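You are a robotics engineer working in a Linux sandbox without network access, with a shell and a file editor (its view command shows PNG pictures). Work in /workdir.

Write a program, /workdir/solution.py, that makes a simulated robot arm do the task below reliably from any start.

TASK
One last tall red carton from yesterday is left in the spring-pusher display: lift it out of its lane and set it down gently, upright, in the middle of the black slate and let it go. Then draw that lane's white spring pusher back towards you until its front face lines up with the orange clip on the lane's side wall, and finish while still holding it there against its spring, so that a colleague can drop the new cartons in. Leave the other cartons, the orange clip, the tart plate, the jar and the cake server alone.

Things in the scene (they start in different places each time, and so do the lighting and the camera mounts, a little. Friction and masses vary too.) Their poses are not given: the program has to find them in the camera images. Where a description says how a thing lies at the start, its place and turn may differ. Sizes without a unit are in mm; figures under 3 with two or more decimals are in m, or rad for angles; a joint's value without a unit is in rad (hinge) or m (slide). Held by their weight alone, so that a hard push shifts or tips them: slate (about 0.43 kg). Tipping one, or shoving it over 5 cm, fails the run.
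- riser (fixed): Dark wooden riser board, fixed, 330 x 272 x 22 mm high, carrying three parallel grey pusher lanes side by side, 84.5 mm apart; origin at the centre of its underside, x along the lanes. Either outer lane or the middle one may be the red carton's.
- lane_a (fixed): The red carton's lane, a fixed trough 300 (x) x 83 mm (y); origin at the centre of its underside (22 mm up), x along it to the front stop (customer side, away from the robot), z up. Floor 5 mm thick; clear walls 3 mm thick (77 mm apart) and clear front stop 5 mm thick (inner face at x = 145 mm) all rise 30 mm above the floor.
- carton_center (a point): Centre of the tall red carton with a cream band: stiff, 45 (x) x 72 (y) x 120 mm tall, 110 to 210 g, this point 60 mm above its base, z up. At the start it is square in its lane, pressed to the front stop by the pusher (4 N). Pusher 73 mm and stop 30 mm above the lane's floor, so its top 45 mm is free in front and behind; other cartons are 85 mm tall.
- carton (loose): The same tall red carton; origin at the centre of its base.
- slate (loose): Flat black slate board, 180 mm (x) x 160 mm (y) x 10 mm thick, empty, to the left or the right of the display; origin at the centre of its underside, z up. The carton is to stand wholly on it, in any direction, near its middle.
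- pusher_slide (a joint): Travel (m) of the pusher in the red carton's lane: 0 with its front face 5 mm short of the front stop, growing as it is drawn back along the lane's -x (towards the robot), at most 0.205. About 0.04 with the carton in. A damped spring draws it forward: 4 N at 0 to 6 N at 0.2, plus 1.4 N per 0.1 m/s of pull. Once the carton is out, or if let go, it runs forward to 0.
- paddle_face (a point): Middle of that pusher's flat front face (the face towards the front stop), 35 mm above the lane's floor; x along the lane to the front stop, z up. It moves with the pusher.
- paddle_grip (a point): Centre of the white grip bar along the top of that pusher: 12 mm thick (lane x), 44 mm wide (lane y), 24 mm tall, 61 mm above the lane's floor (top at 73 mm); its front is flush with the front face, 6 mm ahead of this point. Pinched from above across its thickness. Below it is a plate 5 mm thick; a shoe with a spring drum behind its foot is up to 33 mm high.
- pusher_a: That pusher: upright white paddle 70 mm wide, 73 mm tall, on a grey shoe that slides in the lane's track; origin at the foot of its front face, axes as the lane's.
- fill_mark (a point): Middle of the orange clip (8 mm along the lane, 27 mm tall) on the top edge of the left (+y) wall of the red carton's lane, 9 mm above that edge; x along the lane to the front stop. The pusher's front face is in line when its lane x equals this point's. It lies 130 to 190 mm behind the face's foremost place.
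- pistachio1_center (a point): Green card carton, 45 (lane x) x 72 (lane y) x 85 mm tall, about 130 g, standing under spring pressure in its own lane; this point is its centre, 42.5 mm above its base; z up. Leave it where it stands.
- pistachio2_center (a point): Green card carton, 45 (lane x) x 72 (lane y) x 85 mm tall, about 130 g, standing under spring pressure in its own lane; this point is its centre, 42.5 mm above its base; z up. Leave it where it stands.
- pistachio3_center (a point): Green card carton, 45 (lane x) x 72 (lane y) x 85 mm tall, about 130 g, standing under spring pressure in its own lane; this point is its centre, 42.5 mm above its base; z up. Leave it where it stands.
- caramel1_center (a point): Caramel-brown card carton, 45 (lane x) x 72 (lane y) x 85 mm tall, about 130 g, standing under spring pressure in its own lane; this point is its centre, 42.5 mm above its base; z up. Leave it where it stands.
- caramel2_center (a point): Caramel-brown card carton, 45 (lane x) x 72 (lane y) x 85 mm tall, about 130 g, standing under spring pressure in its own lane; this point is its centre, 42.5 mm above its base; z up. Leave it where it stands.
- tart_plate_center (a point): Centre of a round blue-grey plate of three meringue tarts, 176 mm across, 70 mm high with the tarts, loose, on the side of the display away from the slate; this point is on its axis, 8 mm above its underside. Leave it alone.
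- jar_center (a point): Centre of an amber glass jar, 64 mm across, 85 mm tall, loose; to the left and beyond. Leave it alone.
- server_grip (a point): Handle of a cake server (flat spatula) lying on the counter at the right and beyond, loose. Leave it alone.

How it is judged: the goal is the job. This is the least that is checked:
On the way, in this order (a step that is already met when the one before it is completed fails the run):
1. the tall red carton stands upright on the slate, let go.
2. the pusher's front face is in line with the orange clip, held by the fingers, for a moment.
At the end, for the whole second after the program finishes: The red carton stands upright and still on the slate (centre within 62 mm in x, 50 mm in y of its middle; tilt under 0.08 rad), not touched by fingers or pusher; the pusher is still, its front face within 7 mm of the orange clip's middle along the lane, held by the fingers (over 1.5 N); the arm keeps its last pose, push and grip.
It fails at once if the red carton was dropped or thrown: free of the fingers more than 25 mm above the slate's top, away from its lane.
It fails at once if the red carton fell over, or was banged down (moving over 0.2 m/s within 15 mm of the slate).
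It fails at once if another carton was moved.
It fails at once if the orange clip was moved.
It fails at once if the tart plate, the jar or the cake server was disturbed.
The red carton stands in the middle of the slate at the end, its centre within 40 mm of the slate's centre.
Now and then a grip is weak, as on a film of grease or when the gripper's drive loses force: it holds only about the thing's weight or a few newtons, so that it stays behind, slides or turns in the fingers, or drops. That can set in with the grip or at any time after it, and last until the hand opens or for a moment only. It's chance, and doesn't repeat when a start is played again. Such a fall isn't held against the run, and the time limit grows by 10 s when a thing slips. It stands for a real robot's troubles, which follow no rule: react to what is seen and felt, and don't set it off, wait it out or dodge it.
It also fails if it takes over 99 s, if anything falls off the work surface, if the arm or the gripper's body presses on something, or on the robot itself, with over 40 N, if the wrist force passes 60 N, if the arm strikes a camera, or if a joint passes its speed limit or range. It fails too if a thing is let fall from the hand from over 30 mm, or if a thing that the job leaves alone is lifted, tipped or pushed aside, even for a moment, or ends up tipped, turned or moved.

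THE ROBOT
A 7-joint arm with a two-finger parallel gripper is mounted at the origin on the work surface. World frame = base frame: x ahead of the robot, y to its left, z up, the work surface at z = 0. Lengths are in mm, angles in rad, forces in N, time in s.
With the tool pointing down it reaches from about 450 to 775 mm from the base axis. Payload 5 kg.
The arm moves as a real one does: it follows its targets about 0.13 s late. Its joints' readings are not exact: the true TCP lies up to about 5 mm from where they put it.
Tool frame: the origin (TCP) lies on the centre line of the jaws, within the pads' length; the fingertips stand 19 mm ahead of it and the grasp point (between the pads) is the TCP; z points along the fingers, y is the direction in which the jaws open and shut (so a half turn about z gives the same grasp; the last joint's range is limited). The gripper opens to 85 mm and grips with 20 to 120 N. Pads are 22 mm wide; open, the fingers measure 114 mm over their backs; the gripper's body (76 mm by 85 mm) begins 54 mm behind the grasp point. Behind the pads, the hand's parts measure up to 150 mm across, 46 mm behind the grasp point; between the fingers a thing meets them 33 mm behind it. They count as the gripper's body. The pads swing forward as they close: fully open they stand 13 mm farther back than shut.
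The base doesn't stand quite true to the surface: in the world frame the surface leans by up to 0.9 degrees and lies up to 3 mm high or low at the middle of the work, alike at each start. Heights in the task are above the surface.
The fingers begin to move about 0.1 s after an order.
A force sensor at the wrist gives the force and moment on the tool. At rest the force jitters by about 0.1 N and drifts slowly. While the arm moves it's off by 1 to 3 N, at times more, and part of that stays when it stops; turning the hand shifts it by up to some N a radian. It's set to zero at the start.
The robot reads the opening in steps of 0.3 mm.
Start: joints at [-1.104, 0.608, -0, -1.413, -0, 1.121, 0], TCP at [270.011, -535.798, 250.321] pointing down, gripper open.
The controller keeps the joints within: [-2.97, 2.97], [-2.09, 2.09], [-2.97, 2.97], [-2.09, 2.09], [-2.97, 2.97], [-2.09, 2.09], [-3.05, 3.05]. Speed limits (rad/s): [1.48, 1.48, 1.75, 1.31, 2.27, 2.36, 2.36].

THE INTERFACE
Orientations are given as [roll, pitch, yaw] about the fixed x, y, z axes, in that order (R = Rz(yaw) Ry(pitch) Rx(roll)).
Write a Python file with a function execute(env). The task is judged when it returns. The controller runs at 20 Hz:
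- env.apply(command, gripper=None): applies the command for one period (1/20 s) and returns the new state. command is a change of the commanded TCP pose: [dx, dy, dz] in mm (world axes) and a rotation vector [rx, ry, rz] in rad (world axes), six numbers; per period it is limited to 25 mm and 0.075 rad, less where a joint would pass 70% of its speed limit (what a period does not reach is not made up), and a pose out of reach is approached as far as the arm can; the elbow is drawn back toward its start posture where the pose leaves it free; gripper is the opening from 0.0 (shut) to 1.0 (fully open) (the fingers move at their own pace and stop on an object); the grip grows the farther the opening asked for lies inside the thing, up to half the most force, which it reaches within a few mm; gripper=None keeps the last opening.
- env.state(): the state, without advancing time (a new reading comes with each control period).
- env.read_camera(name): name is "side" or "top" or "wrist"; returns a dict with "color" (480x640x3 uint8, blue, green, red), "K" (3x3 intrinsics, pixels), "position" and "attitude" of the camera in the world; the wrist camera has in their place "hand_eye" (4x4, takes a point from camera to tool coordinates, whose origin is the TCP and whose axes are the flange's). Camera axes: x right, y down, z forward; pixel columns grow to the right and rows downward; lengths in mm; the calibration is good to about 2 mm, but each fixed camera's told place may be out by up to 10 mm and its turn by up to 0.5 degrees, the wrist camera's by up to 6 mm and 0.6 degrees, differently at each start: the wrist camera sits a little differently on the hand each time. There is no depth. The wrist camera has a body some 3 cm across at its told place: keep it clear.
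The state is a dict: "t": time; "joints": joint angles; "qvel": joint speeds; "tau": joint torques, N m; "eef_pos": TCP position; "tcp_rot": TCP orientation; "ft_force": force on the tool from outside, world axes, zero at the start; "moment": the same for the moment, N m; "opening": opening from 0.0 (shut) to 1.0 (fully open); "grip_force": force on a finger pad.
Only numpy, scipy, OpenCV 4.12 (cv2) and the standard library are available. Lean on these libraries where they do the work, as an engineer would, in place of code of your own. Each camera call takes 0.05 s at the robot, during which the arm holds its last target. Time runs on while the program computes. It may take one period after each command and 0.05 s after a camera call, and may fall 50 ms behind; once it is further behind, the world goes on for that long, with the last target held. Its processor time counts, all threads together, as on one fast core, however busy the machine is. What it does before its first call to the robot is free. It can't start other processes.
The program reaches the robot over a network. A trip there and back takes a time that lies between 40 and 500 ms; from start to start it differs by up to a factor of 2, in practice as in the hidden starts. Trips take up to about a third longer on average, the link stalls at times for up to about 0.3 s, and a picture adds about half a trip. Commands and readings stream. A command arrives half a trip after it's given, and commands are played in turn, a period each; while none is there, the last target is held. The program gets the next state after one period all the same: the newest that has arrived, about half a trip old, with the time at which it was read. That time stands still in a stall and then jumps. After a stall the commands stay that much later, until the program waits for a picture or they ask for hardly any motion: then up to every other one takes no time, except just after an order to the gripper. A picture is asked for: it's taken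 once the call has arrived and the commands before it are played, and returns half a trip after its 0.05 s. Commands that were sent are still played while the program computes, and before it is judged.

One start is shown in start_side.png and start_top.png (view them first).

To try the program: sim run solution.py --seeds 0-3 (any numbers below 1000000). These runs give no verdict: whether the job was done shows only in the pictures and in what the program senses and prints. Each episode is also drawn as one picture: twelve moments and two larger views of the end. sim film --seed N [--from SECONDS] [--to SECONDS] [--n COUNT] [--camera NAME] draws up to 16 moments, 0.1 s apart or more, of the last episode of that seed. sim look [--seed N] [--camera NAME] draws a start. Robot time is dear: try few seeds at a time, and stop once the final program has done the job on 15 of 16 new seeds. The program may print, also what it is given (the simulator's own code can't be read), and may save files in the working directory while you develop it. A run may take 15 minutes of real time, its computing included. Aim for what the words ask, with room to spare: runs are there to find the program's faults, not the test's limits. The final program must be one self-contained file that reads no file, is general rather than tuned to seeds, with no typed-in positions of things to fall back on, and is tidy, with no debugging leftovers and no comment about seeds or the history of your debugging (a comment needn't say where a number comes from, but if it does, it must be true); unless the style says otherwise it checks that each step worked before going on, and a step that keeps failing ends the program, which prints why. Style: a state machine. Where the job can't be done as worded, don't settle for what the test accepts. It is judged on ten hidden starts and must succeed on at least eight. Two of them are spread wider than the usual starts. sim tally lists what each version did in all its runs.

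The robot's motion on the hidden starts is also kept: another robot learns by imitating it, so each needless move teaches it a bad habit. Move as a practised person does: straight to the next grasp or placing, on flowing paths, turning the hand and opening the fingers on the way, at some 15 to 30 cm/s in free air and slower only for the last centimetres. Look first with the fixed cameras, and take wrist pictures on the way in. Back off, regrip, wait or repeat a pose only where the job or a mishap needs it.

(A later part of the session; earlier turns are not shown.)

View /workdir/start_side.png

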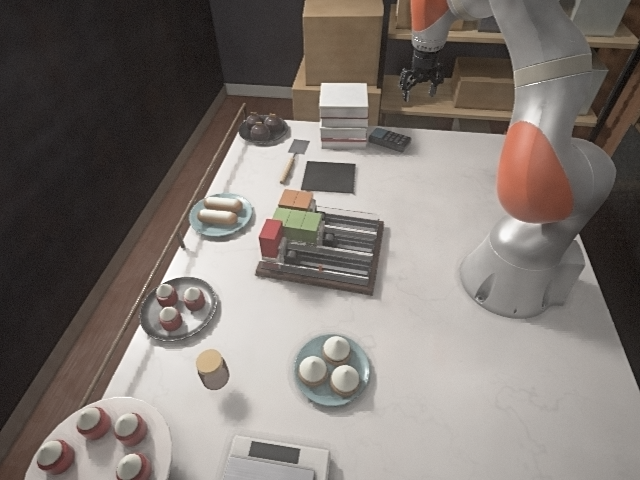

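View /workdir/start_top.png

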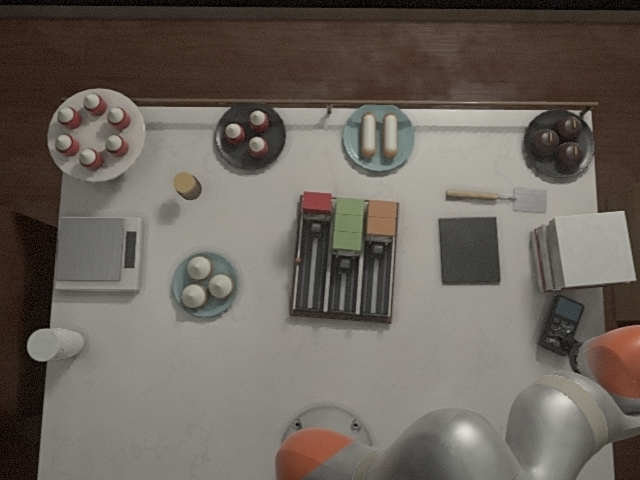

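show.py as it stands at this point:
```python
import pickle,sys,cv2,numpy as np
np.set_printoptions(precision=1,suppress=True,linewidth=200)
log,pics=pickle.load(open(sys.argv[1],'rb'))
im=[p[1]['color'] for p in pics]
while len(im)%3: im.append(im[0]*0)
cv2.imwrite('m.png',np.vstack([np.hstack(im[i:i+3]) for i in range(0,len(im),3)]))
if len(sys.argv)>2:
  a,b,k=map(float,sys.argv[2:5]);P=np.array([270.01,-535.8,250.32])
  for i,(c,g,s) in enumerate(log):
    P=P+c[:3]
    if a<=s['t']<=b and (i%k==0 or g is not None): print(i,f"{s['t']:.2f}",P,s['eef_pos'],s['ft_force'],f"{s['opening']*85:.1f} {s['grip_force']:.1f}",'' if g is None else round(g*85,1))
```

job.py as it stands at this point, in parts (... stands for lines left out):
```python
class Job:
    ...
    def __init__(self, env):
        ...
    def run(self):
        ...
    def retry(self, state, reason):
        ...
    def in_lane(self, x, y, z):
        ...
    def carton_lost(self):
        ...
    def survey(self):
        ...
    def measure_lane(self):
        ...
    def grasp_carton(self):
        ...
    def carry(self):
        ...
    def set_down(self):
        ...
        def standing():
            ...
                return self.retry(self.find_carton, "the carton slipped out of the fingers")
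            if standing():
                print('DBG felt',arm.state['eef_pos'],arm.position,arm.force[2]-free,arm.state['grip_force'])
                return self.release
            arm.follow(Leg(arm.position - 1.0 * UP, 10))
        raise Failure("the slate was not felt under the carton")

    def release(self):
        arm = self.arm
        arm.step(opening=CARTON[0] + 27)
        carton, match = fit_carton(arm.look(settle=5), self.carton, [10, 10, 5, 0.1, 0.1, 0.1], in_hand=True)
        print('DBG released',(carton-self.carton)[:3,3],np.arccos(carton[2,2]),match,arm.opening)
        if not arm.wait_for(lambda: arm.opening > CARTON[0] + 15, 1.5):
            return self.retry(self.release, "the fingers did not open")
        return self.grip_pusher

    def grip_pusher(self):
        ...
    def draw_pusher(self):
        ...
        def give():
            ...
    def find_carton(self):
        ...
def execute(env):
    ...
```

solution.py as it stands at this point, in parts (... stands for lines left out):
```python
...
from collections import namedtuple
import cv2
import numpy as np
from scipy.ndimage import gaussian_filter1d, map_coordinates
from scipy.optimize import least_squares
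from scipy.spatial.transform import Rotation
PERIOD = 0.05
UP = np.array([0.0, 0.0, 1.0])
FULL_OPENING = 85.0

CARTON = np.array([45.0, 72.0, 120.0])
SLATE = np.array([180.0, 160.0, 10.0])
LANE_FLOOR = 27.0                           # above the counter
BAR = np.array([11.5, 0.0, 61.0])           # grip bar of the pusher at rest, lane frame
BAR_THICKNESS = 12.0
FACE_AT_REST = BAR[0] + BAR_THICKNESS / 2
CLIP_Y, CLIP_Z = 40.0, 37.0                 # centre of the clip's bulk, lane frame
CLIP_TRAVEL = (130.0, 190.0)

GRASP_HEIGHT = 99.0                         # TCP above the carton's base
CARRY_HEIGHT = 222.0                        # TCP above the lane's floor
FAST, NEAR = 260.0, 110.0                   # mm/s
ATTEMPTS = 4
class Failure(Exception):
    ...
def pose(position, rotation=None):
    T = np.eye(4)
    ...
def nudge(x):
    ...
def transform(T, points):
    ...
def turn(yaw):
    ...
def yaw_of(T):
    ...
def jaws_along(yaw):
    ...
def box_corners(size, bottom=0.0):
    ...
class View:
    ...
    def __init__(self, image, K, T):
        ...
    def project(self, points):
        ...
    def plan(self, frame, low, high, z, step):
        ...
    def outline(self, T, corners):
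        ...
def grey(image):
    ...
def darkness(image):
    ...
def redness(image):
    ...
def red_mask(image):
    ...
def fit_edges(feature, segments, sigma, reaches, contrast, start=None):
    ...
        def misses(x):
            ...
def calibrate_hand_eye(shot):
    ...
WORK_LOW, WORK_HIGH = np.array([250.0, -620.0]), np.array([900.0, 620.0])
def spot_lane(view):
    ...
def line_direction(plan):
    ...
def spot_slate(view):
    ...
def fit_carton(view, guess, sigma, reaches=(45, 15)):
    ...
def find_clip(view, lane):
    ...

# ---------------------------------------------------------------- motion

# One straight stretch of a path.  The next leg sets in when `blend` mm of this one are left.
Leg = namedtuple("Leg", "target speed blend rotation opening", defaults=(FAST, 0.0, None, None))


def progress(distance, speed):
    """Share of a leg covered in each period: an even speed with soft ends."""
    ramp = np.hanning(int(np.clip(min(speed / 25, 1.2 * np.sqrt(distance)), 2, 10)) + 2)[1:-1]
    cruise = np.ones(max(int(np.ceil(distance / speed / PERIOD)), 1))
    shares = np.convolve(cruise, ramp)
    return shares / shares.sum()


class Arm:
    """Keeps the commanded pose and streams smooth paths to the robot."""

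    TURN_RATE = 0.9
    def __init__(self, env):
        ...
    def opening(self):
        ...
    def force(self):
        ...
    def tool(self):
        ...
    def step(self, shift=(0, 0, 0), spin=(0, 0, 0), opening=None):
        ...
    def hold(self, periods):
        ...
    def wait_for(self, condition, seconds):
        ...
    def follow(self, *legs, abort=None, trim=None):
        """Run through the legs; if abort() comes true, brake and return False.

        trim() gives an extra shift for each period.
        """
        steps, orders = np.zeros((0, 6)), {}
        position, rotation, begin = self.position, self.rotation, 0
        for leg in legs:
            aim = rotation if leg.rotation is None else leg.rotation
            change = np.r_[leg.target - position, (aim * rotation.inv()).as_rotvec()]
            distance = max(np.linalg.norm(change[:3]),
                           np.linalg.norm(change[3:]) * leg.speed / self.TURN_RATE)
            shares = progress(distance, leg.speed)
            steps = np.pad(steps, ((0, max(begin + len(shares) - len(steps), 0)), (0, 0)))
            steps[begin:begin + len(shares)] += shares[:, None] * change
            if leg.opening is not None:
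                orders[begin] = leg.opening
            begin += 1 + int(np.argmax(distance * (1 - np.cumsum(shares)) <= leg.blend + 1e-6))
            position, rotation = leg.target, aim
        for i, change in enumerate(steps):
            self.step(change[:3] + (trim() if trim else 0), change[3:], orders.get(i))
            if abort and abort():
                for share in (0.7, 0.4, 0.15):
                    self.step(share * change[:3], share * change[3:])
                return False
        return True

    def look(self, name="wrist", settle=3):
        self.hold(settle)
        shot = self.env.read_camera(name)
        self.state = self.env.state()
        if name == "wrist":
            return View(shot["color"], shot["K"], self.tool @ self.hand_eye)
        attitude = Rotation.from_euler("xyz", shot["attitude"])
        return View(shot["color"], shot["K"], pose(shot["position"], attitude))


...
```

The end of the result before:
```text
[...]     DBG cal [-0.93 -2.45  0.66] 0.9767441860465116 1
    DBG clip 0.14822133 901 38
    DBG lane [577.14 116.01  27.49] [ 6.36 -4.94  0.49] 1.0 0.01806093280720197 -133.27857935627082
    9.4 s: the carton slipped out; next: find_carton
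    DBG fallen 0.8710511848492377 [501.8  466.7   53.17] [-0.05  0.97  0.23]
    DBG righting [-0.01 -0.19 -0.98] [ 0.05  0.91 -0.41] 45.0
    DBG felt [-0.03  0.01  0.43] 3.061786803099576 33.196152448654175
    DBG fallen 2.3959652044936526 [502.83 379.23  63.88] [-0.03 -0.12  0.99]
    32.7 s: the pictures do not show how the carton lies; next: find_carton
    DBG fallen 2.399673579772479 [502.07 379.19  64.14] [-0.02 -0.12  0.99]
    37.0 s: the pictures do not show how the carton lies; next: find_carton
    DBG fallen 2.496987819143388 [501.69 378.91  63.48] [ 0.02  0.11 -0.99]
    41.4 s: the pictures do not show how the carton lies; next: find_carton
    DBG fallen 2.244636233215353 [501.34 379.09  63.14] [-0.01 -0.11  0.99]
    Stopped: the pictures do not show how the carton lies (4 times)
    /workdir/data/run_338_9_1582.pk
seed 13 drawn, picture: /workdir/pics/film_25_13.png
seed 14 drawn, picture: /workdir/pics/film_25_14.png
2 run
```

```bash
cd /workdir; python3 show.py data/run_338_9_1582.pk
```

View /workdir/m.png

View /workdir/pics/film_25_14.png

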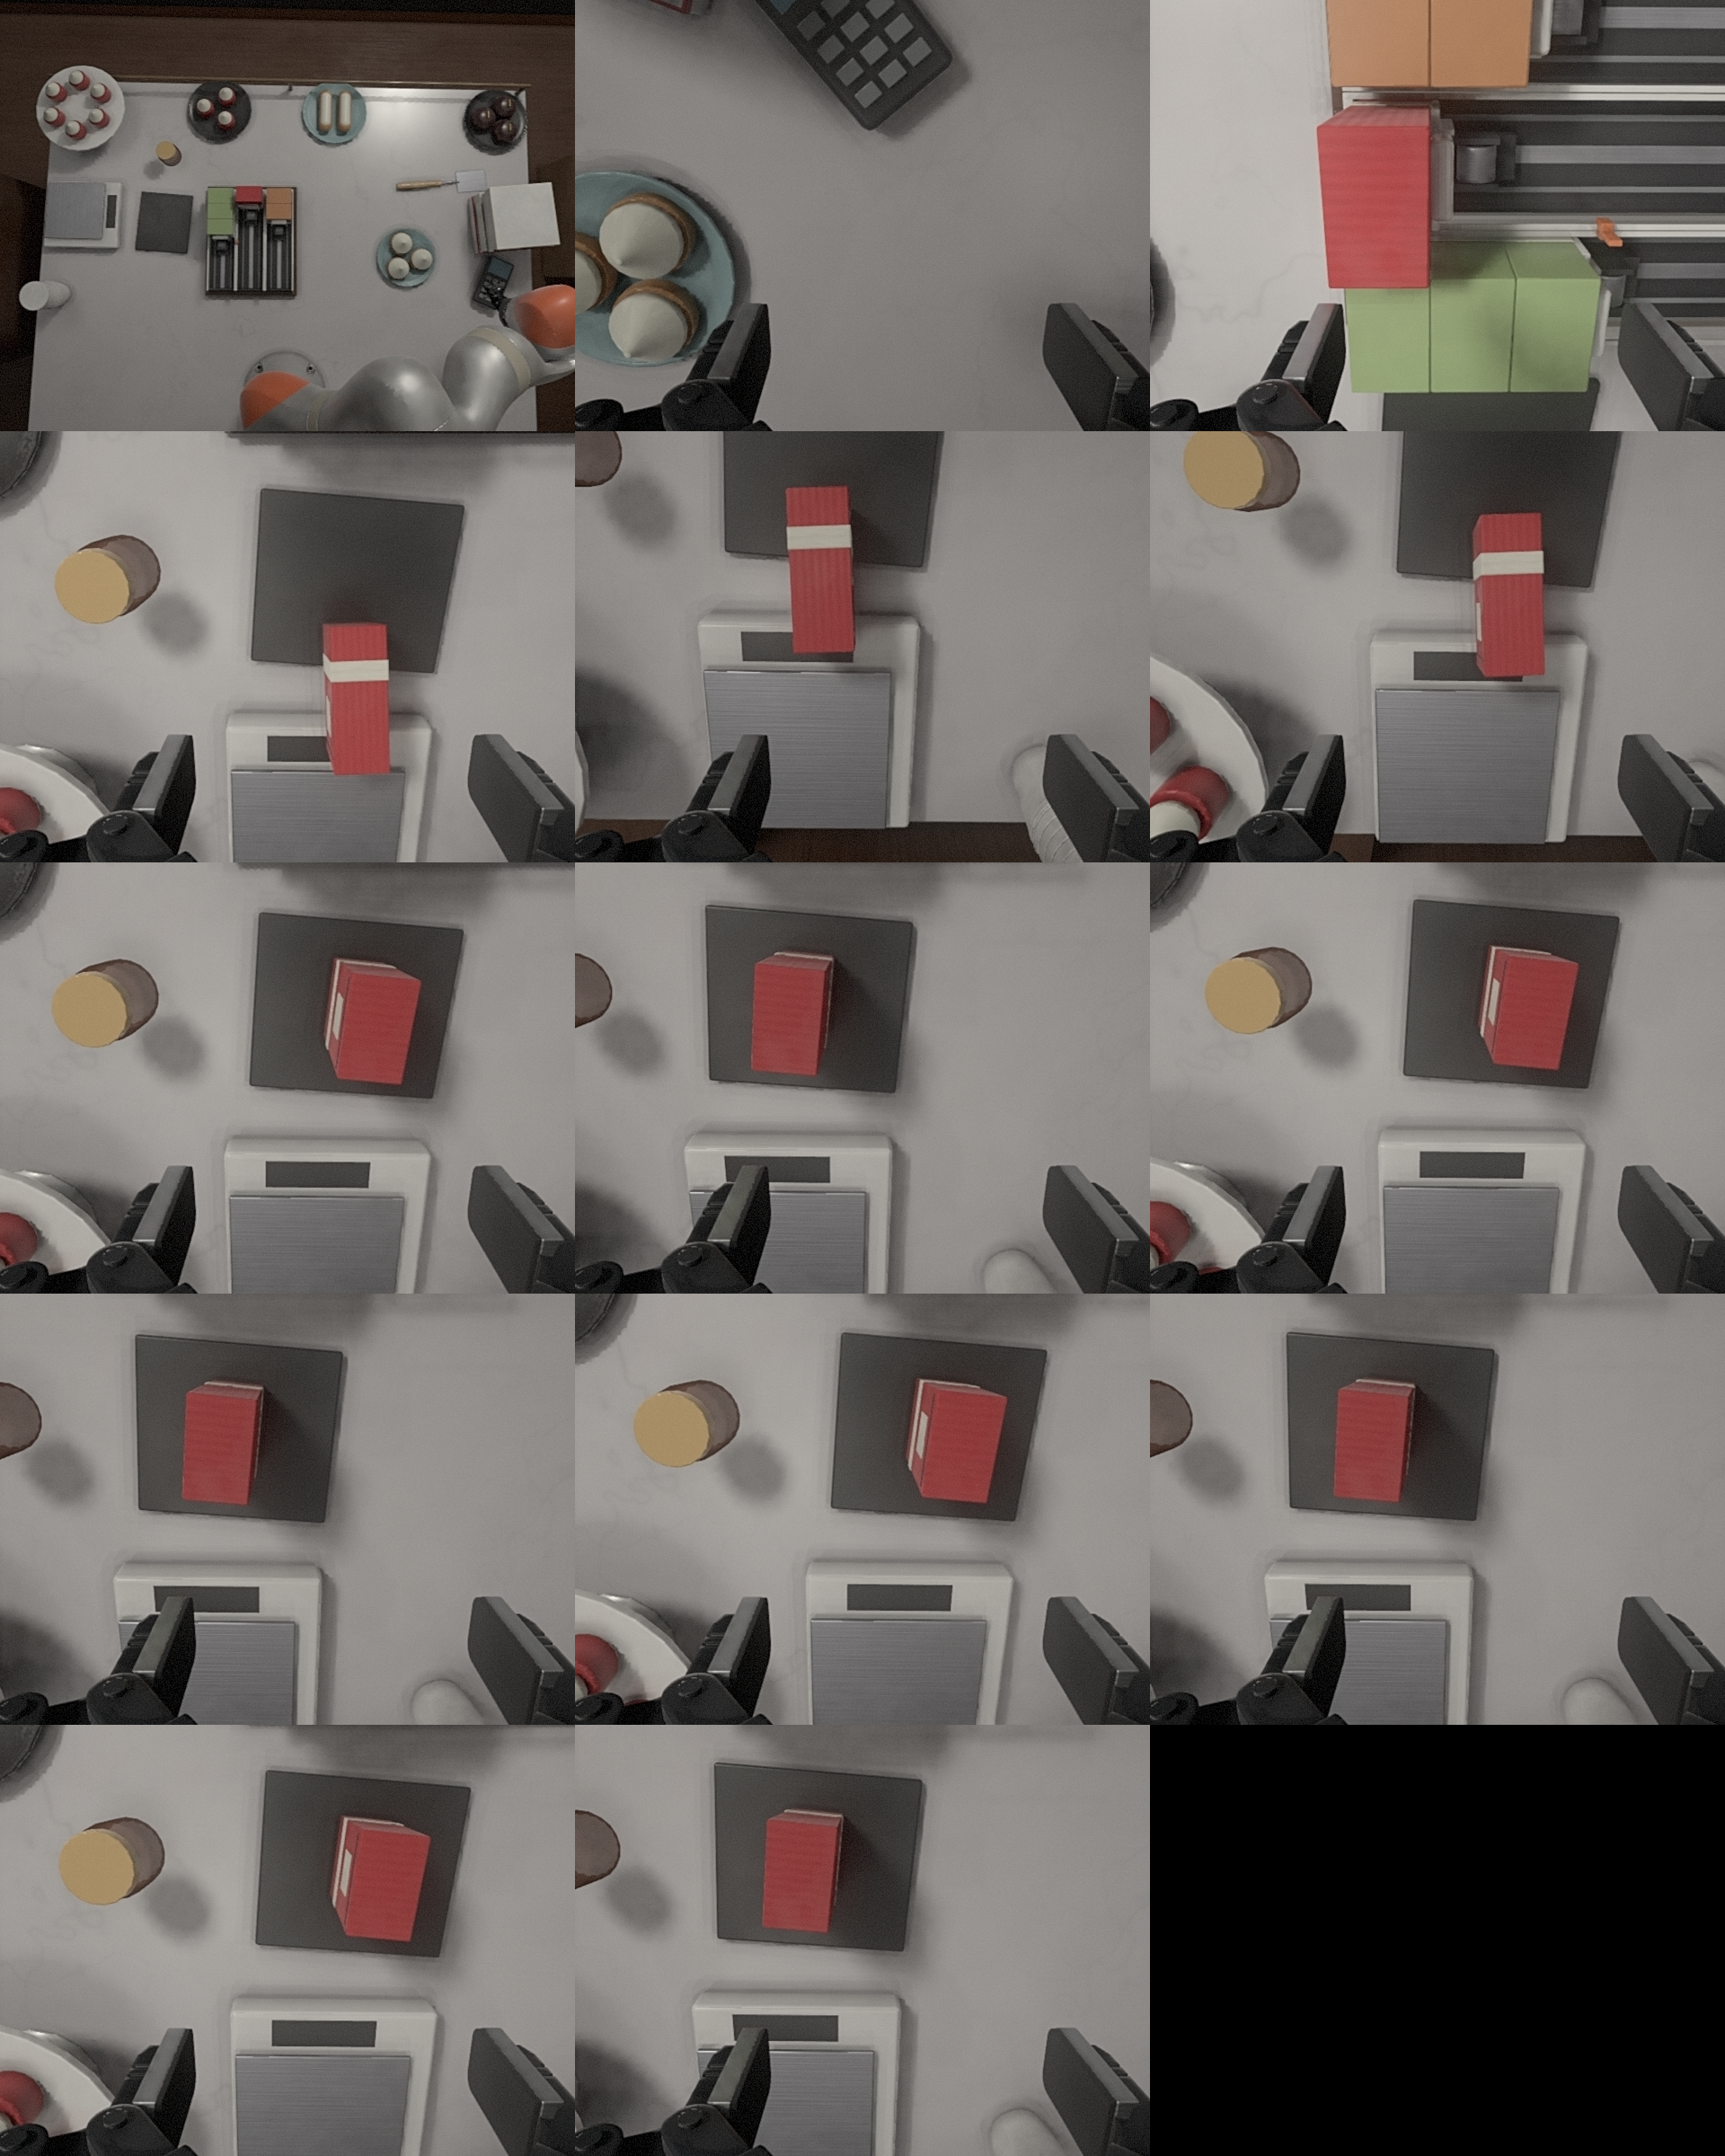

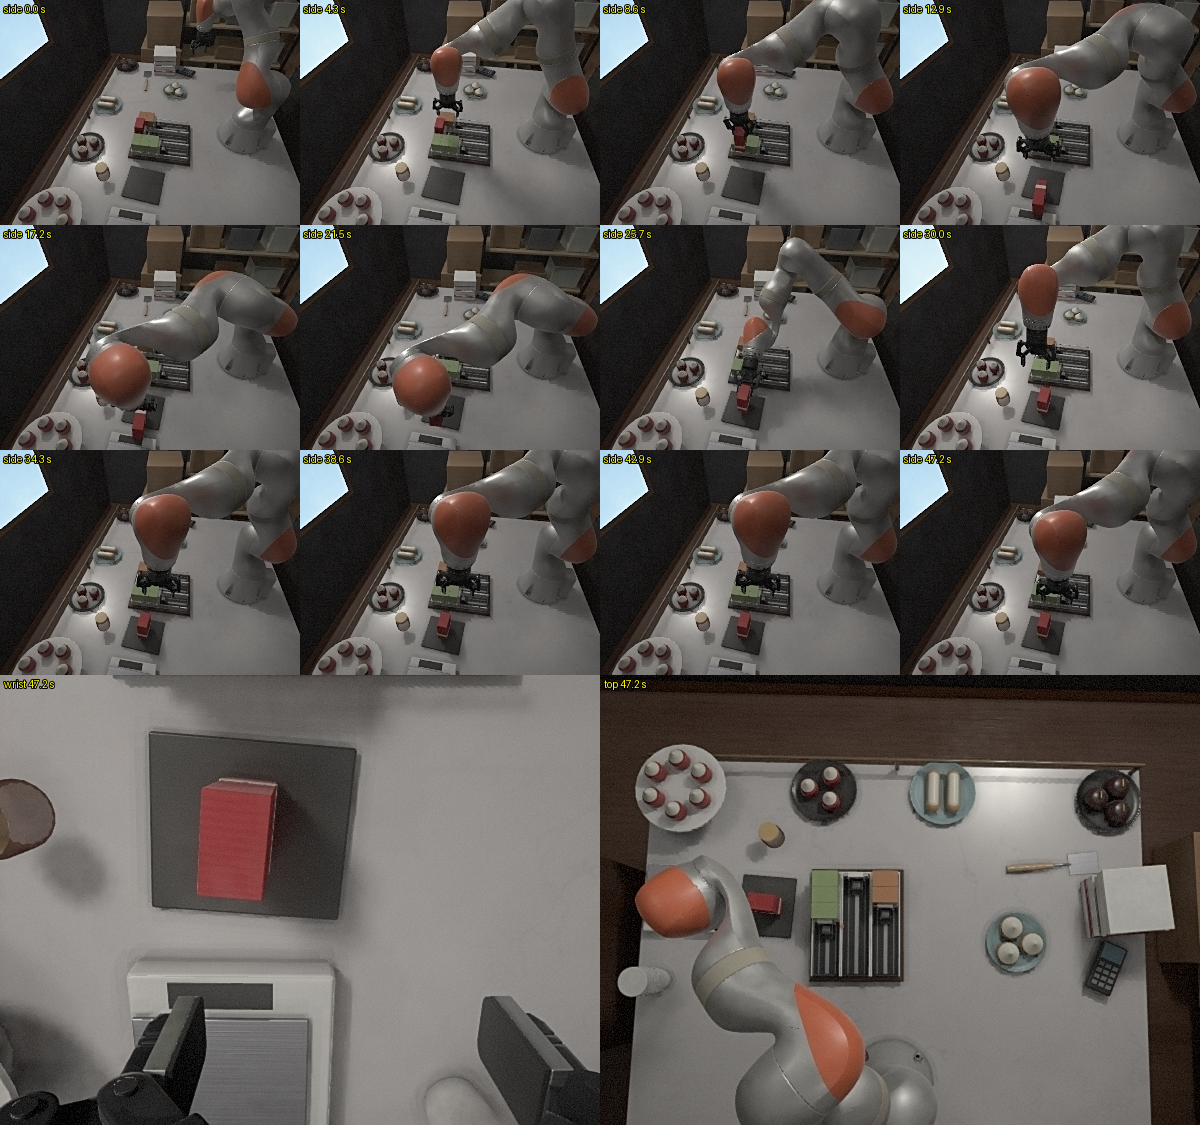

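```bash
cd /workdir; python3 - <<'E'
s=open('dev.py').read()
def rep(a,b):
    global s
    assert s.count(a)==1,a
    s=s.replace(a,b)
rep('''    corners = transform(centring, box_corners(CARTON))

    def misses(x, guess):
        points = transform(guess @ nudge(x), corners)
''','''
    def misses(x, guess, bottom):
        points = transform(guess @ nudge(x) @ centring, box_corners(CARTON, bottom))
''')
rep('''    for lying, yaw in product(([0, 0], [np.pi / 2, 0], [0, np.pi / 2]), np.arange(4) * np.pi / 4):
        guess = pose(centre, Rotation.from_euler("xyz", [*lying, yaw]))
        fit = least_squares(misses, np.zeros(6), args=(guess,), x_scale''','''    # Roll, pitch and lowest red seen: from above, a standing carton may show none below its band.
    ways = (0, 0, ABOVE_BAND), (0, 0, 0), (np.pi / 2, 0, 0), (0, np.pi / 2, 0)
    for (roll, pitch, bottom), yaw in product(ways, np.arange(4) * np.pi / 4):
        guess = pose(centre, Rotation.from_euler("xyz", [roll, pitch, yaw]))
        fit = least_squares(misses, np.zeros(6), args=(guess, bottom), x_scale''')
rep("if miss > 2.0:","if miss > 3.0:")
rep("FOREARM - 25","FOREARM - 15")
rep('''            view = arm.wrist_view()
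            hull''','''            arm.catch_up()
            view = arm.wrist_view(settle=0)
            hull''')
rep('''        self.carton = carton
        if self.placed(carton):''','''        if tilt_of(carton) < 0.35:
            carton = fit_carton(sightings[-1][0], pose(carton[:3, 3], turn(yaw_of(carton))),
                                [10, 10, 10, 0.03, 0.03, 0.05])[0]
            print('DBG upright', carton[:3, 3], tilt_of(carton))
        self.carton = carton
        if self.placed(carton):''')
a=s.index('    def lower(');b=s.index('    def release(')
s=s[:a]+'''    def lower(self, touch, width, doubt):
        """Go down to the tool pose `touch`; False if the carton is lost on the way.

        Until the slate is felt, go on for up to `doubt` mm.  The arm is stiff, so the grip is
        eased: the pads then slide before the push grows hard.
        """
        arm, point, hanging = self.arm, touch[:3, 3], self.arm.force[2]

        def standing():
            return arm.force[2] - hanging > 3.0

        arm.follow(Leg(point + 16 * UP, NEAR, 8, rotation_of(touch)),
                   Leg(point + 3 * UP, 70, 1, opening=width - LIGHT),
                   Leg(point - 0.6 * UP, 15))
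        arm.wait_for(lambda: standing() or arm.arrived(), 1.5)
        while not standing() and arm.holds(width) and point[2] - arm.position[2] < doubt:
            arm.follow(Leg(arm.position - 1.2 * UP, 12))
            arm.wait_for(lambda: standing() or arm.arrived(), 1.5)
        print('DBG felt', arm.state['eef_pos'] - point, arm.force[2] - hanging, arm.state['grip_force'])
        return standing() or arm.holds(width)

'''+s[b:]
rep("self.lower(touch, CARTON[0])","self.lower(touch, CARTON[0], doubt=4)")
rep("self.lower(pose(4 * UP) @ place, width)","self.lower(pose(4 * UP) @ place, width, doubt=10)")
open('dev.py','w').write(s)
E
cat > t5.py <<'E'
import pickle,glob,numpy as np
np.set_printoptions(precision=2,suppress=True,linewidth=200)
for f in sorted(glob.glob('data/run*')):
    log,pics=pickle.load(open(f,'rb'));P=log[0][2]['eef_pos']+np.cumsum([l[0][:3] for l in log],0)
    print(f,np.array([np.linalg.norm(s['eef_pos']-P[n-1]) for _,_,s,n in pics if n]), 'lag',np.round([s['t']-log[n-1][2]['t'] for _,_,s,n in pics if n],2)[:4])
E
python3 t5.py
cat > inj2.py <<'E'

_gp=Job.grip_pusher
def _chk(self):
    Job.grip_pusher=_gp; arm=self.arm
    arm.follow(Leg(np.r_[arm.position[:2],180],FAST,20),Leg(transform(self.lane,[self.clip-12,60,135])),)
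    arm.step(opening=85)
    v=arm.wrist_view(8); c=find_clip(v,self.lane); print('CHECK overhead clip',c,'used',self.clip)
    arm.follow(Leg(arm.position+20*UP))
    return self.grip_pusher()
Job.grip_pusher=_chk
_run=Job.run
def _r(self):
    _run(self); self.arm.hold(20); print('after 1s',self.arm.force,self.arm.opening,self.arm.state['grip_force']); self.arm.fixed_view('side')
Job.run=_r
E
(cat dev.py; echo "LEAST_REACH=455"; cat inj2.py wrap.py) > probe.py; sim run probe.py --seeds 10,7,5 | grep -v drawn
```

```text
data/run_301_-5_1568.pk [0.03 0.13 0.01] lag [0.64 0.73 0.56]
data/run_305_7_1582.pk [0.04 0.33 0.09 0.02 0.03 0.5  0.72] lag [0.6  0.53 0.54 0.53]
data/run_307_-7_1584.pk [0.02 0.06 0.02] lag [0.66 0.61 0.49]
data/run_312_-3_1595.pk [0.02 0.09 0.05] lag [0.59 0.61 0.49]
data/run_317_17_1573.pk [0.01 0.07 0.01] lag [0.64 0.58 0.61]
data/run_320_22_1592.pk [0.03 0.07 0.01] lag [0.52 0.7  0.54]
data/run_320_7_1589.pk [0.03 0.08 0.03] lag [0.5  0.49 0.48]
data/run_325_13_1576.pk [0.03 0.03 0.09 0.02] lag [0.52 0.51 0.54 0.53]
data/run_332_5_1592.pk [0.02 0.07 0.01] lag [0.54 0.59 0.62]
data/run_338_9_1582.pk [0.01 0.05 0.02 0.01 1.23 1.23 1.22 1.21 1.22 1.23 1.22 1.25] lag [0.65 0.6  0.57 0.57]
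data/run_339_12_1582.pk [0.03 0.08 0.01] lag [0.79 0.81 0.81]
data/run_341_4_1592.pk [0.03 0.06 0.02] lag [0.56 0.58 0.6 ]
data/run_342_-8_1578.pk [0.02 0.06 0.01] lag [0.64 0.62 0.58]
data/run_344_-7_1594.pk [0.08 0.05 0.03] lag [0.39 0.49 0.43]
seed 10: ran (22.49 s, 0.12 s of it while the program computed)
  peaks (forces smoothed over 0.04 s; joint_speed as a share of its limit): {'wrist_N': 21.96, 'joint_speed': 0.7}
  printed:
    DBG cal [ 3.97 -2.21 -2.98] 1.0 1
    DBG clip 0.16637674 743 39
    DBG lane [589.63 -42.1   27.56] [3.49 3.57 0.56] 1.0 -0.13335714777700783 -169.79475100942128
    DBG held [-0.06  0.09  1.42] 0.0018417475953257227 1.0 slate [ 2.19 -3.73  0.85] 0.8076923076923077
    DBG felt [-0.07  0.04 -0.23] 4.526744323931038 15.853220522403717
    DBG released [-0.   -0.47  2.03] 0.010806501148582273 1.0
    DBG clip 0.16205348 518 17
    CHECK overhead clip -168.26254826254825 used -169.79475100942128
    DBG end [-0.83 -0.1  -1.  ] [  4.87  -9.38 -14.18] 14.484836065573768 36.180163112003356 416.51068641557345 14.24
    Done: the carton stands on the slate and the pusher is held at the clip.
    after 1s [ 4.34 -9.08 -7.71] 14.484836065573768 37.00896631926298
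    /workdir/data/run_344_-7_1594.pk
seed 7: ran (25.82 s, 0.06 s of it while the program computed)
  peaks (forces smoothed over 0.04 s; joint_speed as a share of its limit): {'wrist_N': 18.44, 'joint_speed': 0.7}
  printed:
    DBG cal [ 2.22 -0.26  1.86] 1.0 1
    DBG clip 0.1725249 921 44
    DBG lane [ 648.98 -150.87   28.03] [-0.11  7.13  1.03] 1.0 0.13982064461354288 -176.35396308360478
    DBG held [-0.63 -1.16  1.97] 0.0054805784863780705 1.0 slate [ 3.71  1.91 -0.8 ] 0.78
    DBG felt [-0.05 -0.06 -0.34] 7.034075291563968 15.609345585107803
    DBG released [-0.03 -0.18  2.25] 0.00043292974555355317 1.0
    DBG clip 0.15785918 506 18
    CHECK overhead clip -172.74407114624506 used -176.35396308360478
    DBG end [-1.15  0.39 -0.91] [  6.45   1.14 -12.79] 11.824355971896955 11.34952113032341 500.48370428729123 12.0
    Done: the carton stands on the slate and the pusher is held at the clip.
    after 1s [ 5.82  1.84 -7.95] 11.824355971896955 11.929947808384895
    /workdir/data/run_301_-5_1568.pk
seed 5: ran (22.87 s, 0.17 s of it while the program computed)
  peaks (forces smoothed over 0.04 s; joint_speed as a share of its limit): {'wrist_N': 20.96, 'joint_speed': 0.46}
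  printed:
    DBG cal [-0.73  4.81 -0.95] 1.0 1
    DBG clip 0.17393044 605 31
    DBG lane [578.19 121.08  28.04] [1.04 6.36 1.04] 0.975609756097561 -0.041256878183384 -117.43553719008264
    DBG held [ 0.01  0.88 -4.95] 0.005892049193344909 1.0 slate [-2.35  1.95 -2.11] 0.81
    DBG felt [-0.05 -0.08  0.03] 16.94079645368902 16.984568238258362
    DBG released [ 0.34 -0.01  2.61] 0.003539267606557506 1.0
    DBG clip 0.16984205 440 15
    CHECK overhead clip -116.72954545454546 used -117.43553719008264
    DBG end [ 0.23 -0.17 -0.7 ] [  6.02  -1.63 -15.9 ] 11.824355971896955 10.968063175678253 472.0365785697683 12.0
    Done: the carton stands on the slate and the pusher is held at the clip.
    after 1s [ 5.43 -3.2  -9.03] 11.824355971896955 11.759153008460999
    /workdir/data/run_317_17_1573.pk
3 run
```

```bash
cd /workdir; cat > t6.py <<'E'
exec(open('dev.py').read().replace("print('DBG","(lambda *a:0)('DBG"))
import pickle,glob
np.set_printoptions(precision=2,suppress=True,linewidth=200)
ims=[]
def est(view,lane):
    low = np.array([FACE_AT_REST - CLIP_TRAVEL[1] - 20, CLIP_Y - 15]);high = np.array([FACE_AT_REST - CLIP_TRAVEL[0] + 20, CLIP_Y + 15])
    P=view.plan(lane, low, high, 39, 0.5)
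    b, g, r = cv2.split(P.astype(np.float32))
    o = cv2.GaussianBlur(np.maximum(r - g, 0) / (r + g + b + 90), (0, 0), 1.5);o -= np.median(o, axis=0)
    out=[]
    for th in (.25,.4):
        _, l = cv2.connectedComponents((o > th * o.max()).astype(np.uint8));m=l == l.flat[o.argmax()]
        rows,cols=np.nonzero(m);out+=[low[0]+.5*rows.mean(),low[0]+.25*(rows.min()+rows.max()),np.ptp(rows)/2]
    c=int(rows.mean());c=np.clip(c,35,164)
    ims.append(cv2.resize(np.vstack([P[c-35:c+35],np.repeat(np.clip(o/o.max()*255,0,255).astype(np.uint8)[c-35:c+35,:,None],3,2)]),None,fx=3,fy=3))
    return np.array(out+[low[1]+.5*cols.mean()])
for f in sorted(glob.glob('data/run*')):
    log,pics=pickle.load(open(f,'rb'));w=pics[1][1];H=calibrate_hand_eye([w['color']],w['K'],w['hand_eye'])
    def V(k):
        _,w,s,_=pics[k];return View(w['color'],w['K'],pose(s['eef_pos'],Rotation.from_euler('xyz',s['tcp_rot']))@H)
    c=pics[0][1];l0=spot_lane(View(c['color'],c['K'],pose(c['position'],Rotation.from_euler('xyz',c['attitude']))))
    v=V(2);T,q=fit_carton(v,l0,[20,20,5,.008,.008,.02]);lane=pose(T[:3,3],turn(yaw_of(T)+line_direction(v.plan(T,[-180,-30],[-85,30],5,.5))))
    print(f[9:],est(v,lane),'cam',transform(np.linalg.inv(lane),v.T[:3,3]))
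    if pics[-1][0]=='side':
        print('   overhead',est(V(5),lane))
        c=pics[-1][1];sv=View(c['color'],c['K'],pose(c['position'],Rotation.from_euler('xyz',c['attitude'])))
        u,w=sv.project(transform(lane,[find_clip(v,lane),0,50])).astype(int)
        cv2.imwrite(f'side_{f[9:12]}.png',cv2.resize(c['color'][w-35:w+35,u-35:u+35],None,fx=9,fy=9,interpolation=cv2.INTER_CUBIC))
while len(ims)%9: ims.append(ims[0]*0)
cv2.imwrite('m.png',np.vstack([np.hstack(ims[i:i+9]) for i in range(0,len(ims),9)]))
cv2.imwrite('m2.png',np.hstack([cv2.imread(f) for f in sorted(glob.glob('side_*.png'))]))
E
python3 t6.py
```

View /workdir/m.png

View /workdir/m2.png

```text
301_-5_1568.pk [-175.34 -176.25   23.5  -175.25 -176.5    22.     40.7 ] cam [-26.16 -72.43 309.62]
   overhead [-172.81 -172.5    10.   -172.87 -172.5     9.     39.03]
305_7_1582.pk [-129.87 -130.5    17.   -129.9  -130.75   15.5    40.73] cam [-42.66 -59.33 310.33]
307_-7_1584.pk [-151.36 -152.25   19.5  -151.32 -152.25   18.5    41.18] cam [-34.72 -69.75 316.02]
312_-3_1595.pk [-147.45 -148.25   19.5  -147.41 -148.     18.     41.11] cam [-36.82 -72.58 312.89]
317_17_1573.pk [-116.7  -117.25   16.5  -116.78 -117.25   15.5    39.84] cam [-23.16 -67.75 313.83]
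   overhead [-116.7  -116.75    8.5  -116.68 -116.75    7.5    39.38]
320_22_1592.pk [-124.94 -125.75   19.5  -124.86 -125.5    18.     40.82] cam [-18.8  -71.65 310.47]
320_7_1589.pk [-158.2  -159.25   22.5  -158.25 -159.25   21.5    40.01] cam [-11.65 -68.42 309.18]
325_13_1576.pk [-125.37 -126.     19.   -125.41 -126.     18.     40.87] cam [-25.24 -58.92 307.62]
332_5_1592.pk [-132.6  -133.25   19.5  -132.68 -133.25   18.5    40.32] cam [-28.85 -76.86 308.68]
338_9_1582.pk [-132.51 -133.5    20.   -132.53 -133.25   18.5    40.96] cam [-27.55 -63.03 310.64]
339_12_1582.pk [-153.36 -154.5    22.   -153.31 -154.25   20.5    40.72] cam [-25.42 -77.88 309.28]
341_4_1592.pk [-144.   -145.25   20.5  -144.05 -145.25   19.5    39.87] cam [-10.4  -66.35 308.38]
342_-8_1578.pk [-139.65 -140.25   20.5  -139.56 -139.75   18.5    40.92] cam [-24.03 -74.27 306.15]
344_-7_1594.pk [-169.11 -170.     21.   -168.84 -170.     19.     38.85] cam [-29.28 -73.02 314.1 ]
   overhead [-168.29 -168.25    9.5  -168.28 -168.25    8.5    38.68]
```

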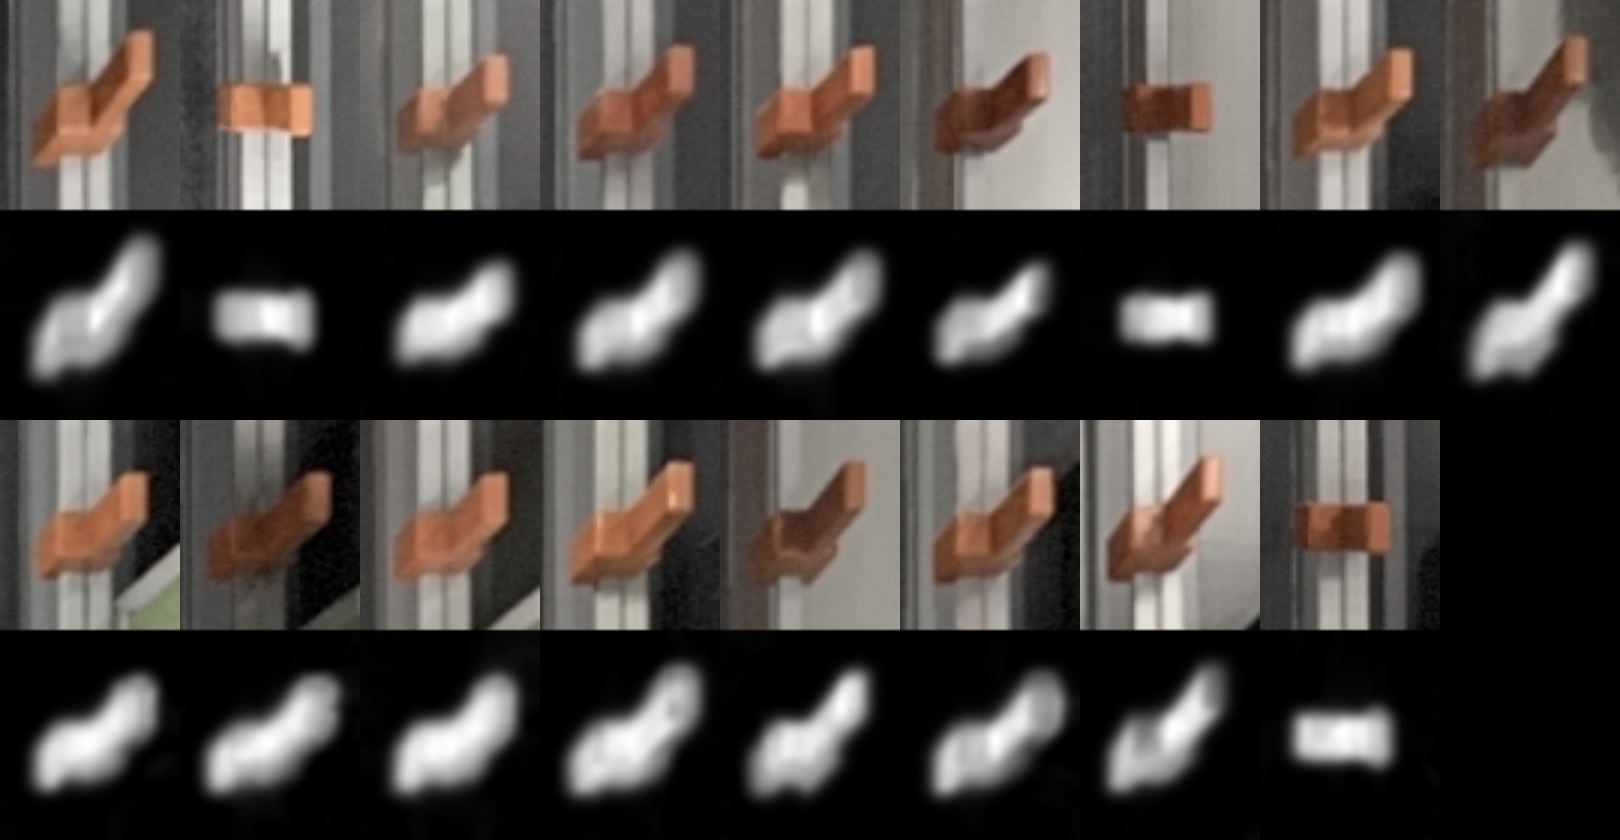

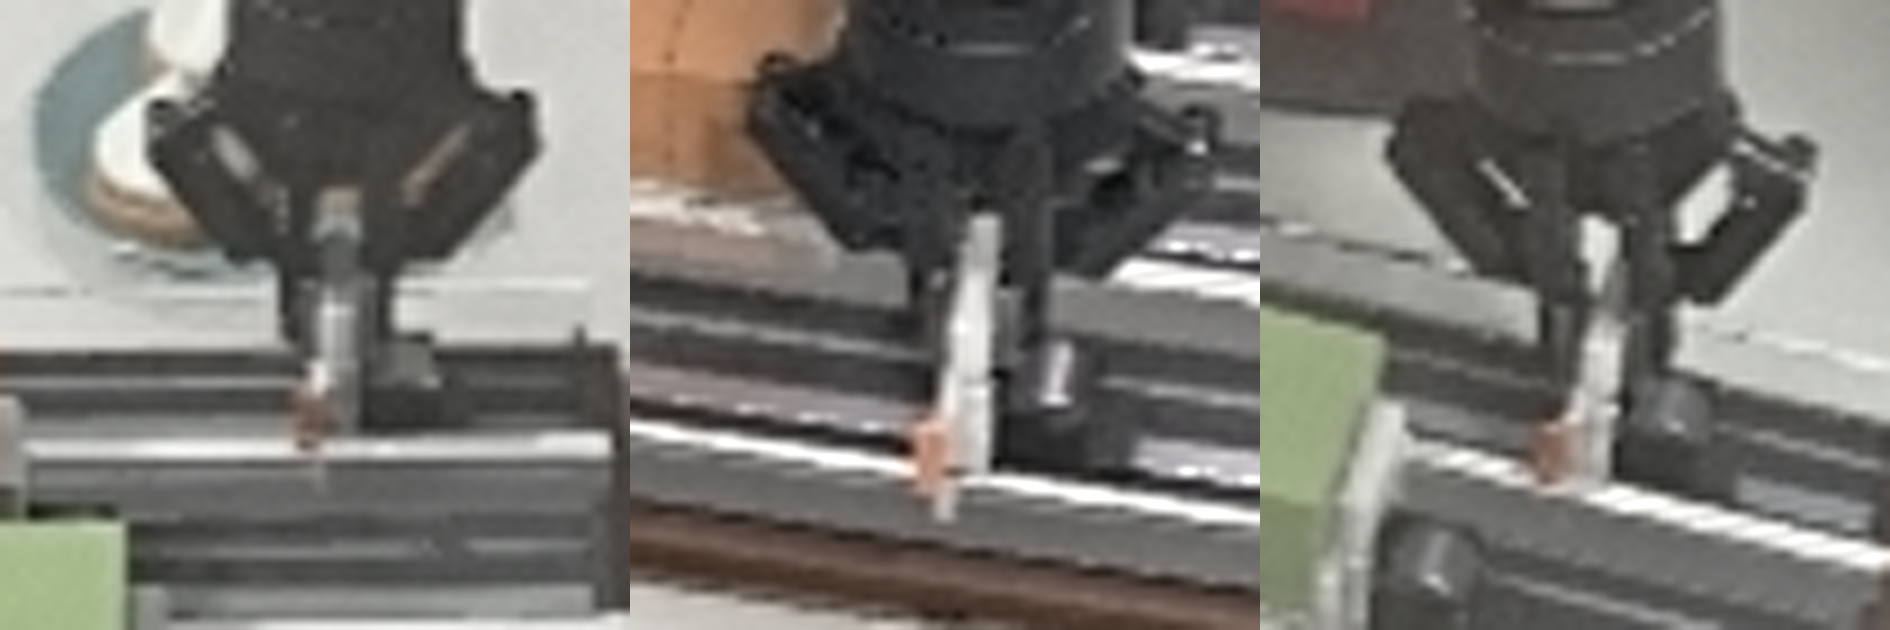

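```bash
cd /workdir; python3 - <<'E'
s=open('dev.py').read()
def rep(a,b):
    global s
    assert s.count(a)==1,a
    s=s.replace(a,b)
rep("40.0, 37.0 ","40.0, 40.0 ")
rep("[-35 - 20 * self.setbacks.total(), 12, 190]","[-50 - 12 * self.setbacks.total(), 12, 190]")
rep("16 * lean","21 * lean")
rep("12 <= np.ptp(rows) <= 48","12 <= np.ptp(rows) <= 56")
rep("TURN_RATE = 0.7                             # rad/s","TURN_RATE, ELBOW_RATE = 0.7, 0.72           # rad/s")
rep('''def wrist_joints(tool):''','''def elbow_bend(tool):
    reach = np.linalg.norm(shoulder_to_wrist(tool))
    return np.arccos(min((reach ** 2 - UPPER_ARM ** 2 - FOREARM ** 2) / (2 * UPPER_ARM * FOREARM), 0.95))


def poses_between(start, end, count=8):
    """Evenly spaced poses on the straight move from `start` to `end`."""
    spin = (rotation_of(end) * rotation_of(start).inv()).as_rotvec()
    return [pose((1 - s) * start[:3, 3] + s * end[:3, 3], Rotation.from_rotvec(s * spin) * rotation_of(start))
            for s in np.linspace(0, 1, count)]


def wrist_joints(tool):''')
rep('''    spin = (rotation_of(end) * rotation_of(start).inv()).as_rotvec()
    joints = np.unwrap([wrist_joints(pose((1 - s) * start[:3, 3] + s * end[:3, 3],
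                                          Rotation.from_rotvec(s * spin) * rotation_of(start)))
                        for s in np.linspace(0, 1, 6)], axis=0)
''','''    joints = np.unwrap([wrist_joints(tool) for tool in poses_between(start, end)], axis=0)
''')
rep('''def progress(distance, speed):
    """Share of a leg covered in each period: an even speed with soft ends."""
    ramp = np.hanning(int(np.clip(min(speed / 25, 1.2 * np.sqrt(distance)), 2, 10)) + 2)[1:-1]
    cruise = np.ones(max(int(np.ceil(distance / speed / PERIOD)), 1))
    shares = np.convolve(cruise, ramp)
''','''def progress(start, end, speed):
    """Share of a leg covered in each period: an even pace that the joints can keep, with soft ends."""
    bends = np.diff([elbow_bend(tool) for tool in poses_between(start, end)])
    seconds = max(np.linalg.norm((end - start)[:3, 3]) / speed,
                  (rotation_of(end) * rotation_of(start).inv()).magnitude() / TURN_RATE,
                  abs(bends).max() * len(bends) / ELBOW_RATE)
    ramp = np.hanning(int(np.clip(min(speed / 25, 1.2 * np.sqrt(seconds * speed)), 2, 10)) + 2)[1:-1]
    shares = np.convolve(np.ones(int(seconds / PERIOD) + 1), ramp)
''')
rep('''            distance = max(np.linalg.norm(change[:3]),
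                           np.linalg.norm(change[3:]) * leg.speed / TURN_RATE)
            shares = progress(distance, leg.speed)
''','''            shares = progress(pose(position, rotation), pose(leg.target, aim), leg.speed)
''')
rep('''            begin += 1 + int(np.argmax(distance * (1 - np.cumsum(shares)) <= leg.blend + 1e-6))
''','''            left = (np.linalg.norm(change[:3]) + 100 * np.linalg.norm(change[3:])) * (1 - np.cumsum(shares))
            begin += 1 + int(np.argmax(left <= leg.blend + 1e-6))
''')
rep('''        self.state = self.env.state()
        return shot''','''        self.state = self.env.state()
        if not self.arrived(2.0):
            self.catch_up()
        return shot''')
open('dev.py','w').write(s)
E
cat > inj3.py <<'E'

_dp=Job.draw_pusher
def _bad2(self):
    arm=self.arm; Job.draw_pusher=_dp; st=arm.step; n=[0]
    def step(shift=(0,0,0),spin=(0,0,0),opening=None):
        n[0]+=1
        if n[0]==8: opening=25
        if ESC and 10<=n[0]<16: shift=np.array(shift)+[0,0,6]
        if ESC and n[0]==20: opening=11.5
        if ESC and 24<=n[0]<30: shift=np.array(shift)-[0,0,6]
        st(shift,spin,opening)
    arm.step=step
    return self.draw_pusher()
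Job.draw_pusher=_bad2
E
mk(){ (cat dev.py; echo "COND='$1';OPEN=$2;LEN=$3;ESC=$4"; cat inj.py inj3.py wrap.py) > probe.py; }
mk 'd>0.8' 48 6 0; sim run probe.py --seeds 13,14;  mk 'h>50' 48 6 1; sim run probe.py --seeds 15; mk 'd>0.99' 48 6 1; sim run probe.py --seeds 16
```

```text
seed 13: stopped at 40.58 s: the force at the wrist passed 60 N (40.58 s, 0.25 s of it while the program computed)
  peaks (forces smoothed over 0.04 s; joint_speed as a share of its limit): {'wrist_N': 61.68, 'joint_speed': 0.56}
  printed:
    DBG cal [-2.23 -0.61  3.08] 1.0 1
    DBG clip 0.119606845 748 36
    DBG lane [653.03  69.9   27.55] [-10.02  -0.68   0.55] 1.0 0.16439365565740216 -144.1918449197861
    7.6 s: the carton slipped out; next: look_again
    DBG again [-1.42 -1.45  0.28] 0.013078695841101322 1.0
    11.7 s: the carton slipped out; next: look_again
    DBG again [-0.33  0.28 -0.49] 0.013010360770504633 1.0
    18.2 s: the carton slipped out; next: find_carton
    DBG fallen 1.1785192782835312 [ 614.19 -262.42   20.13] [ 0.85  0.53 -0.02]
    DBG righting [-0.41 -0.16 -0.9 ] [ 0.65  0.65 -0.41] 72.0
    DBG felt [-0.07  0.02  5.25] 19.97544181182583 69.12023685872555
    /workdir/data/run_341_4_1592.pk
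seed 14: ran (15.59 s, 0.23 s of it while the program computed)
  peaks (forces smoothed over 0.04 s; joint_speed as a share of its limit): {'wrist_N': 10.36, 'joint_speed': 0.41}
  printed:
    DBG cal [-0.93 -2.45  0.66] 0.9767441860465116 1
    DBG clip 0.15115225 842 35
    DBG lane [577.04 115.82  27.52] [ 6.25 -5.14  0.52] 1.0 0.019290786591509713 -131.91745843230404
    9.4 s: the carton slipped out; next: find_carton
    DBG fallen 0.8023457933957432 [616.57 388.86  19.19] [ 0.97  0.11 -0.23]
    Stopped: the carton lies so that the arm cannot stand it up
    /workdir/data/run_338_9_1582.pk
seed 13 drawn, picture: /workdir/pics/film_30_13.png
seed 14 drawn, picture: /workdir/pics/film_30_14.png
2 run
seed 15: ran (3.53 s)
  peaks (forces smoothed over 0.04 s; joint_speed as a share of its limit): {'wrist_N': 0.03, 'joint_speed': 0.0}
  printed:
    0.4 s: the top camera does not show the carton and the slate; next: survey
    0.9 s: the top camera does not show the carton and the slate; next: survey
    1.5 s: the top camera does not show the carton and the slate; next: survey
    Stopped: the top camera does not show the carton and the slate (4 times)
    /workdir/data/run_317_9_1591.pk
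1 run
seed 16: ran (56.54 s, 0.42 s of it while the program computed)
  peaks (forces smoothed over 0.04 s; joint_speed as a share of its limit): {'wrist_N': 36.36, 'joint_speed': 0.55}
  printed:
    DBG cal [ 1.67 -3.5   2.51] 0.9534883720930233 1
    DBG clip 0.15203615 824 32
    DBG lane [ 640.76 -199.91   28.87] [ 9.6  14.02  1.87] 0.8513513513513513 -0.17292224830604466 -131.14320388349515
    10.7 s: the carton slipped out; next: find_carton
    DBG fallen 1.1806954443465856 [482.55 453.91  35.19] [ 0.12  0.99 -0.08]
    DBG righting [-0.04 -0.34 -0.94] [ 0.09  0.96 -0.27] 45.0
    DBG felt [-0.03  0.08  4.33] 11.72163211073173 15.683014690876007
    DBG fallen 1.3018882598182677 [455.75 350.91  64.14] [ 0.01 -0.11  0.99]
    DBG upright [457.2  344.51   7.75] 0.005123786643598254
    DBG end [ 0.15 -0.07  0.04] [-0.61  0.04 -0.1 ] 11.52874707259953 0.0 535.5183463786192 12.0
    46.4 s: the fingers lost their hold on the pusher; next: regrip_pusher
    DBG end [ 0.03 -0.33 -0.87] [  4.53  -5.66 -19.66] 11.824355971896955 11.544293090701103 535.5183463786192 12.0
    Done: the carton stands on the slate and the pusher is held at the clip.
    /workdir/data/run_315_-17_1587.pk
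seed 16 drawn, picture: /workdir/pics/film_32_16.png
1 run
```

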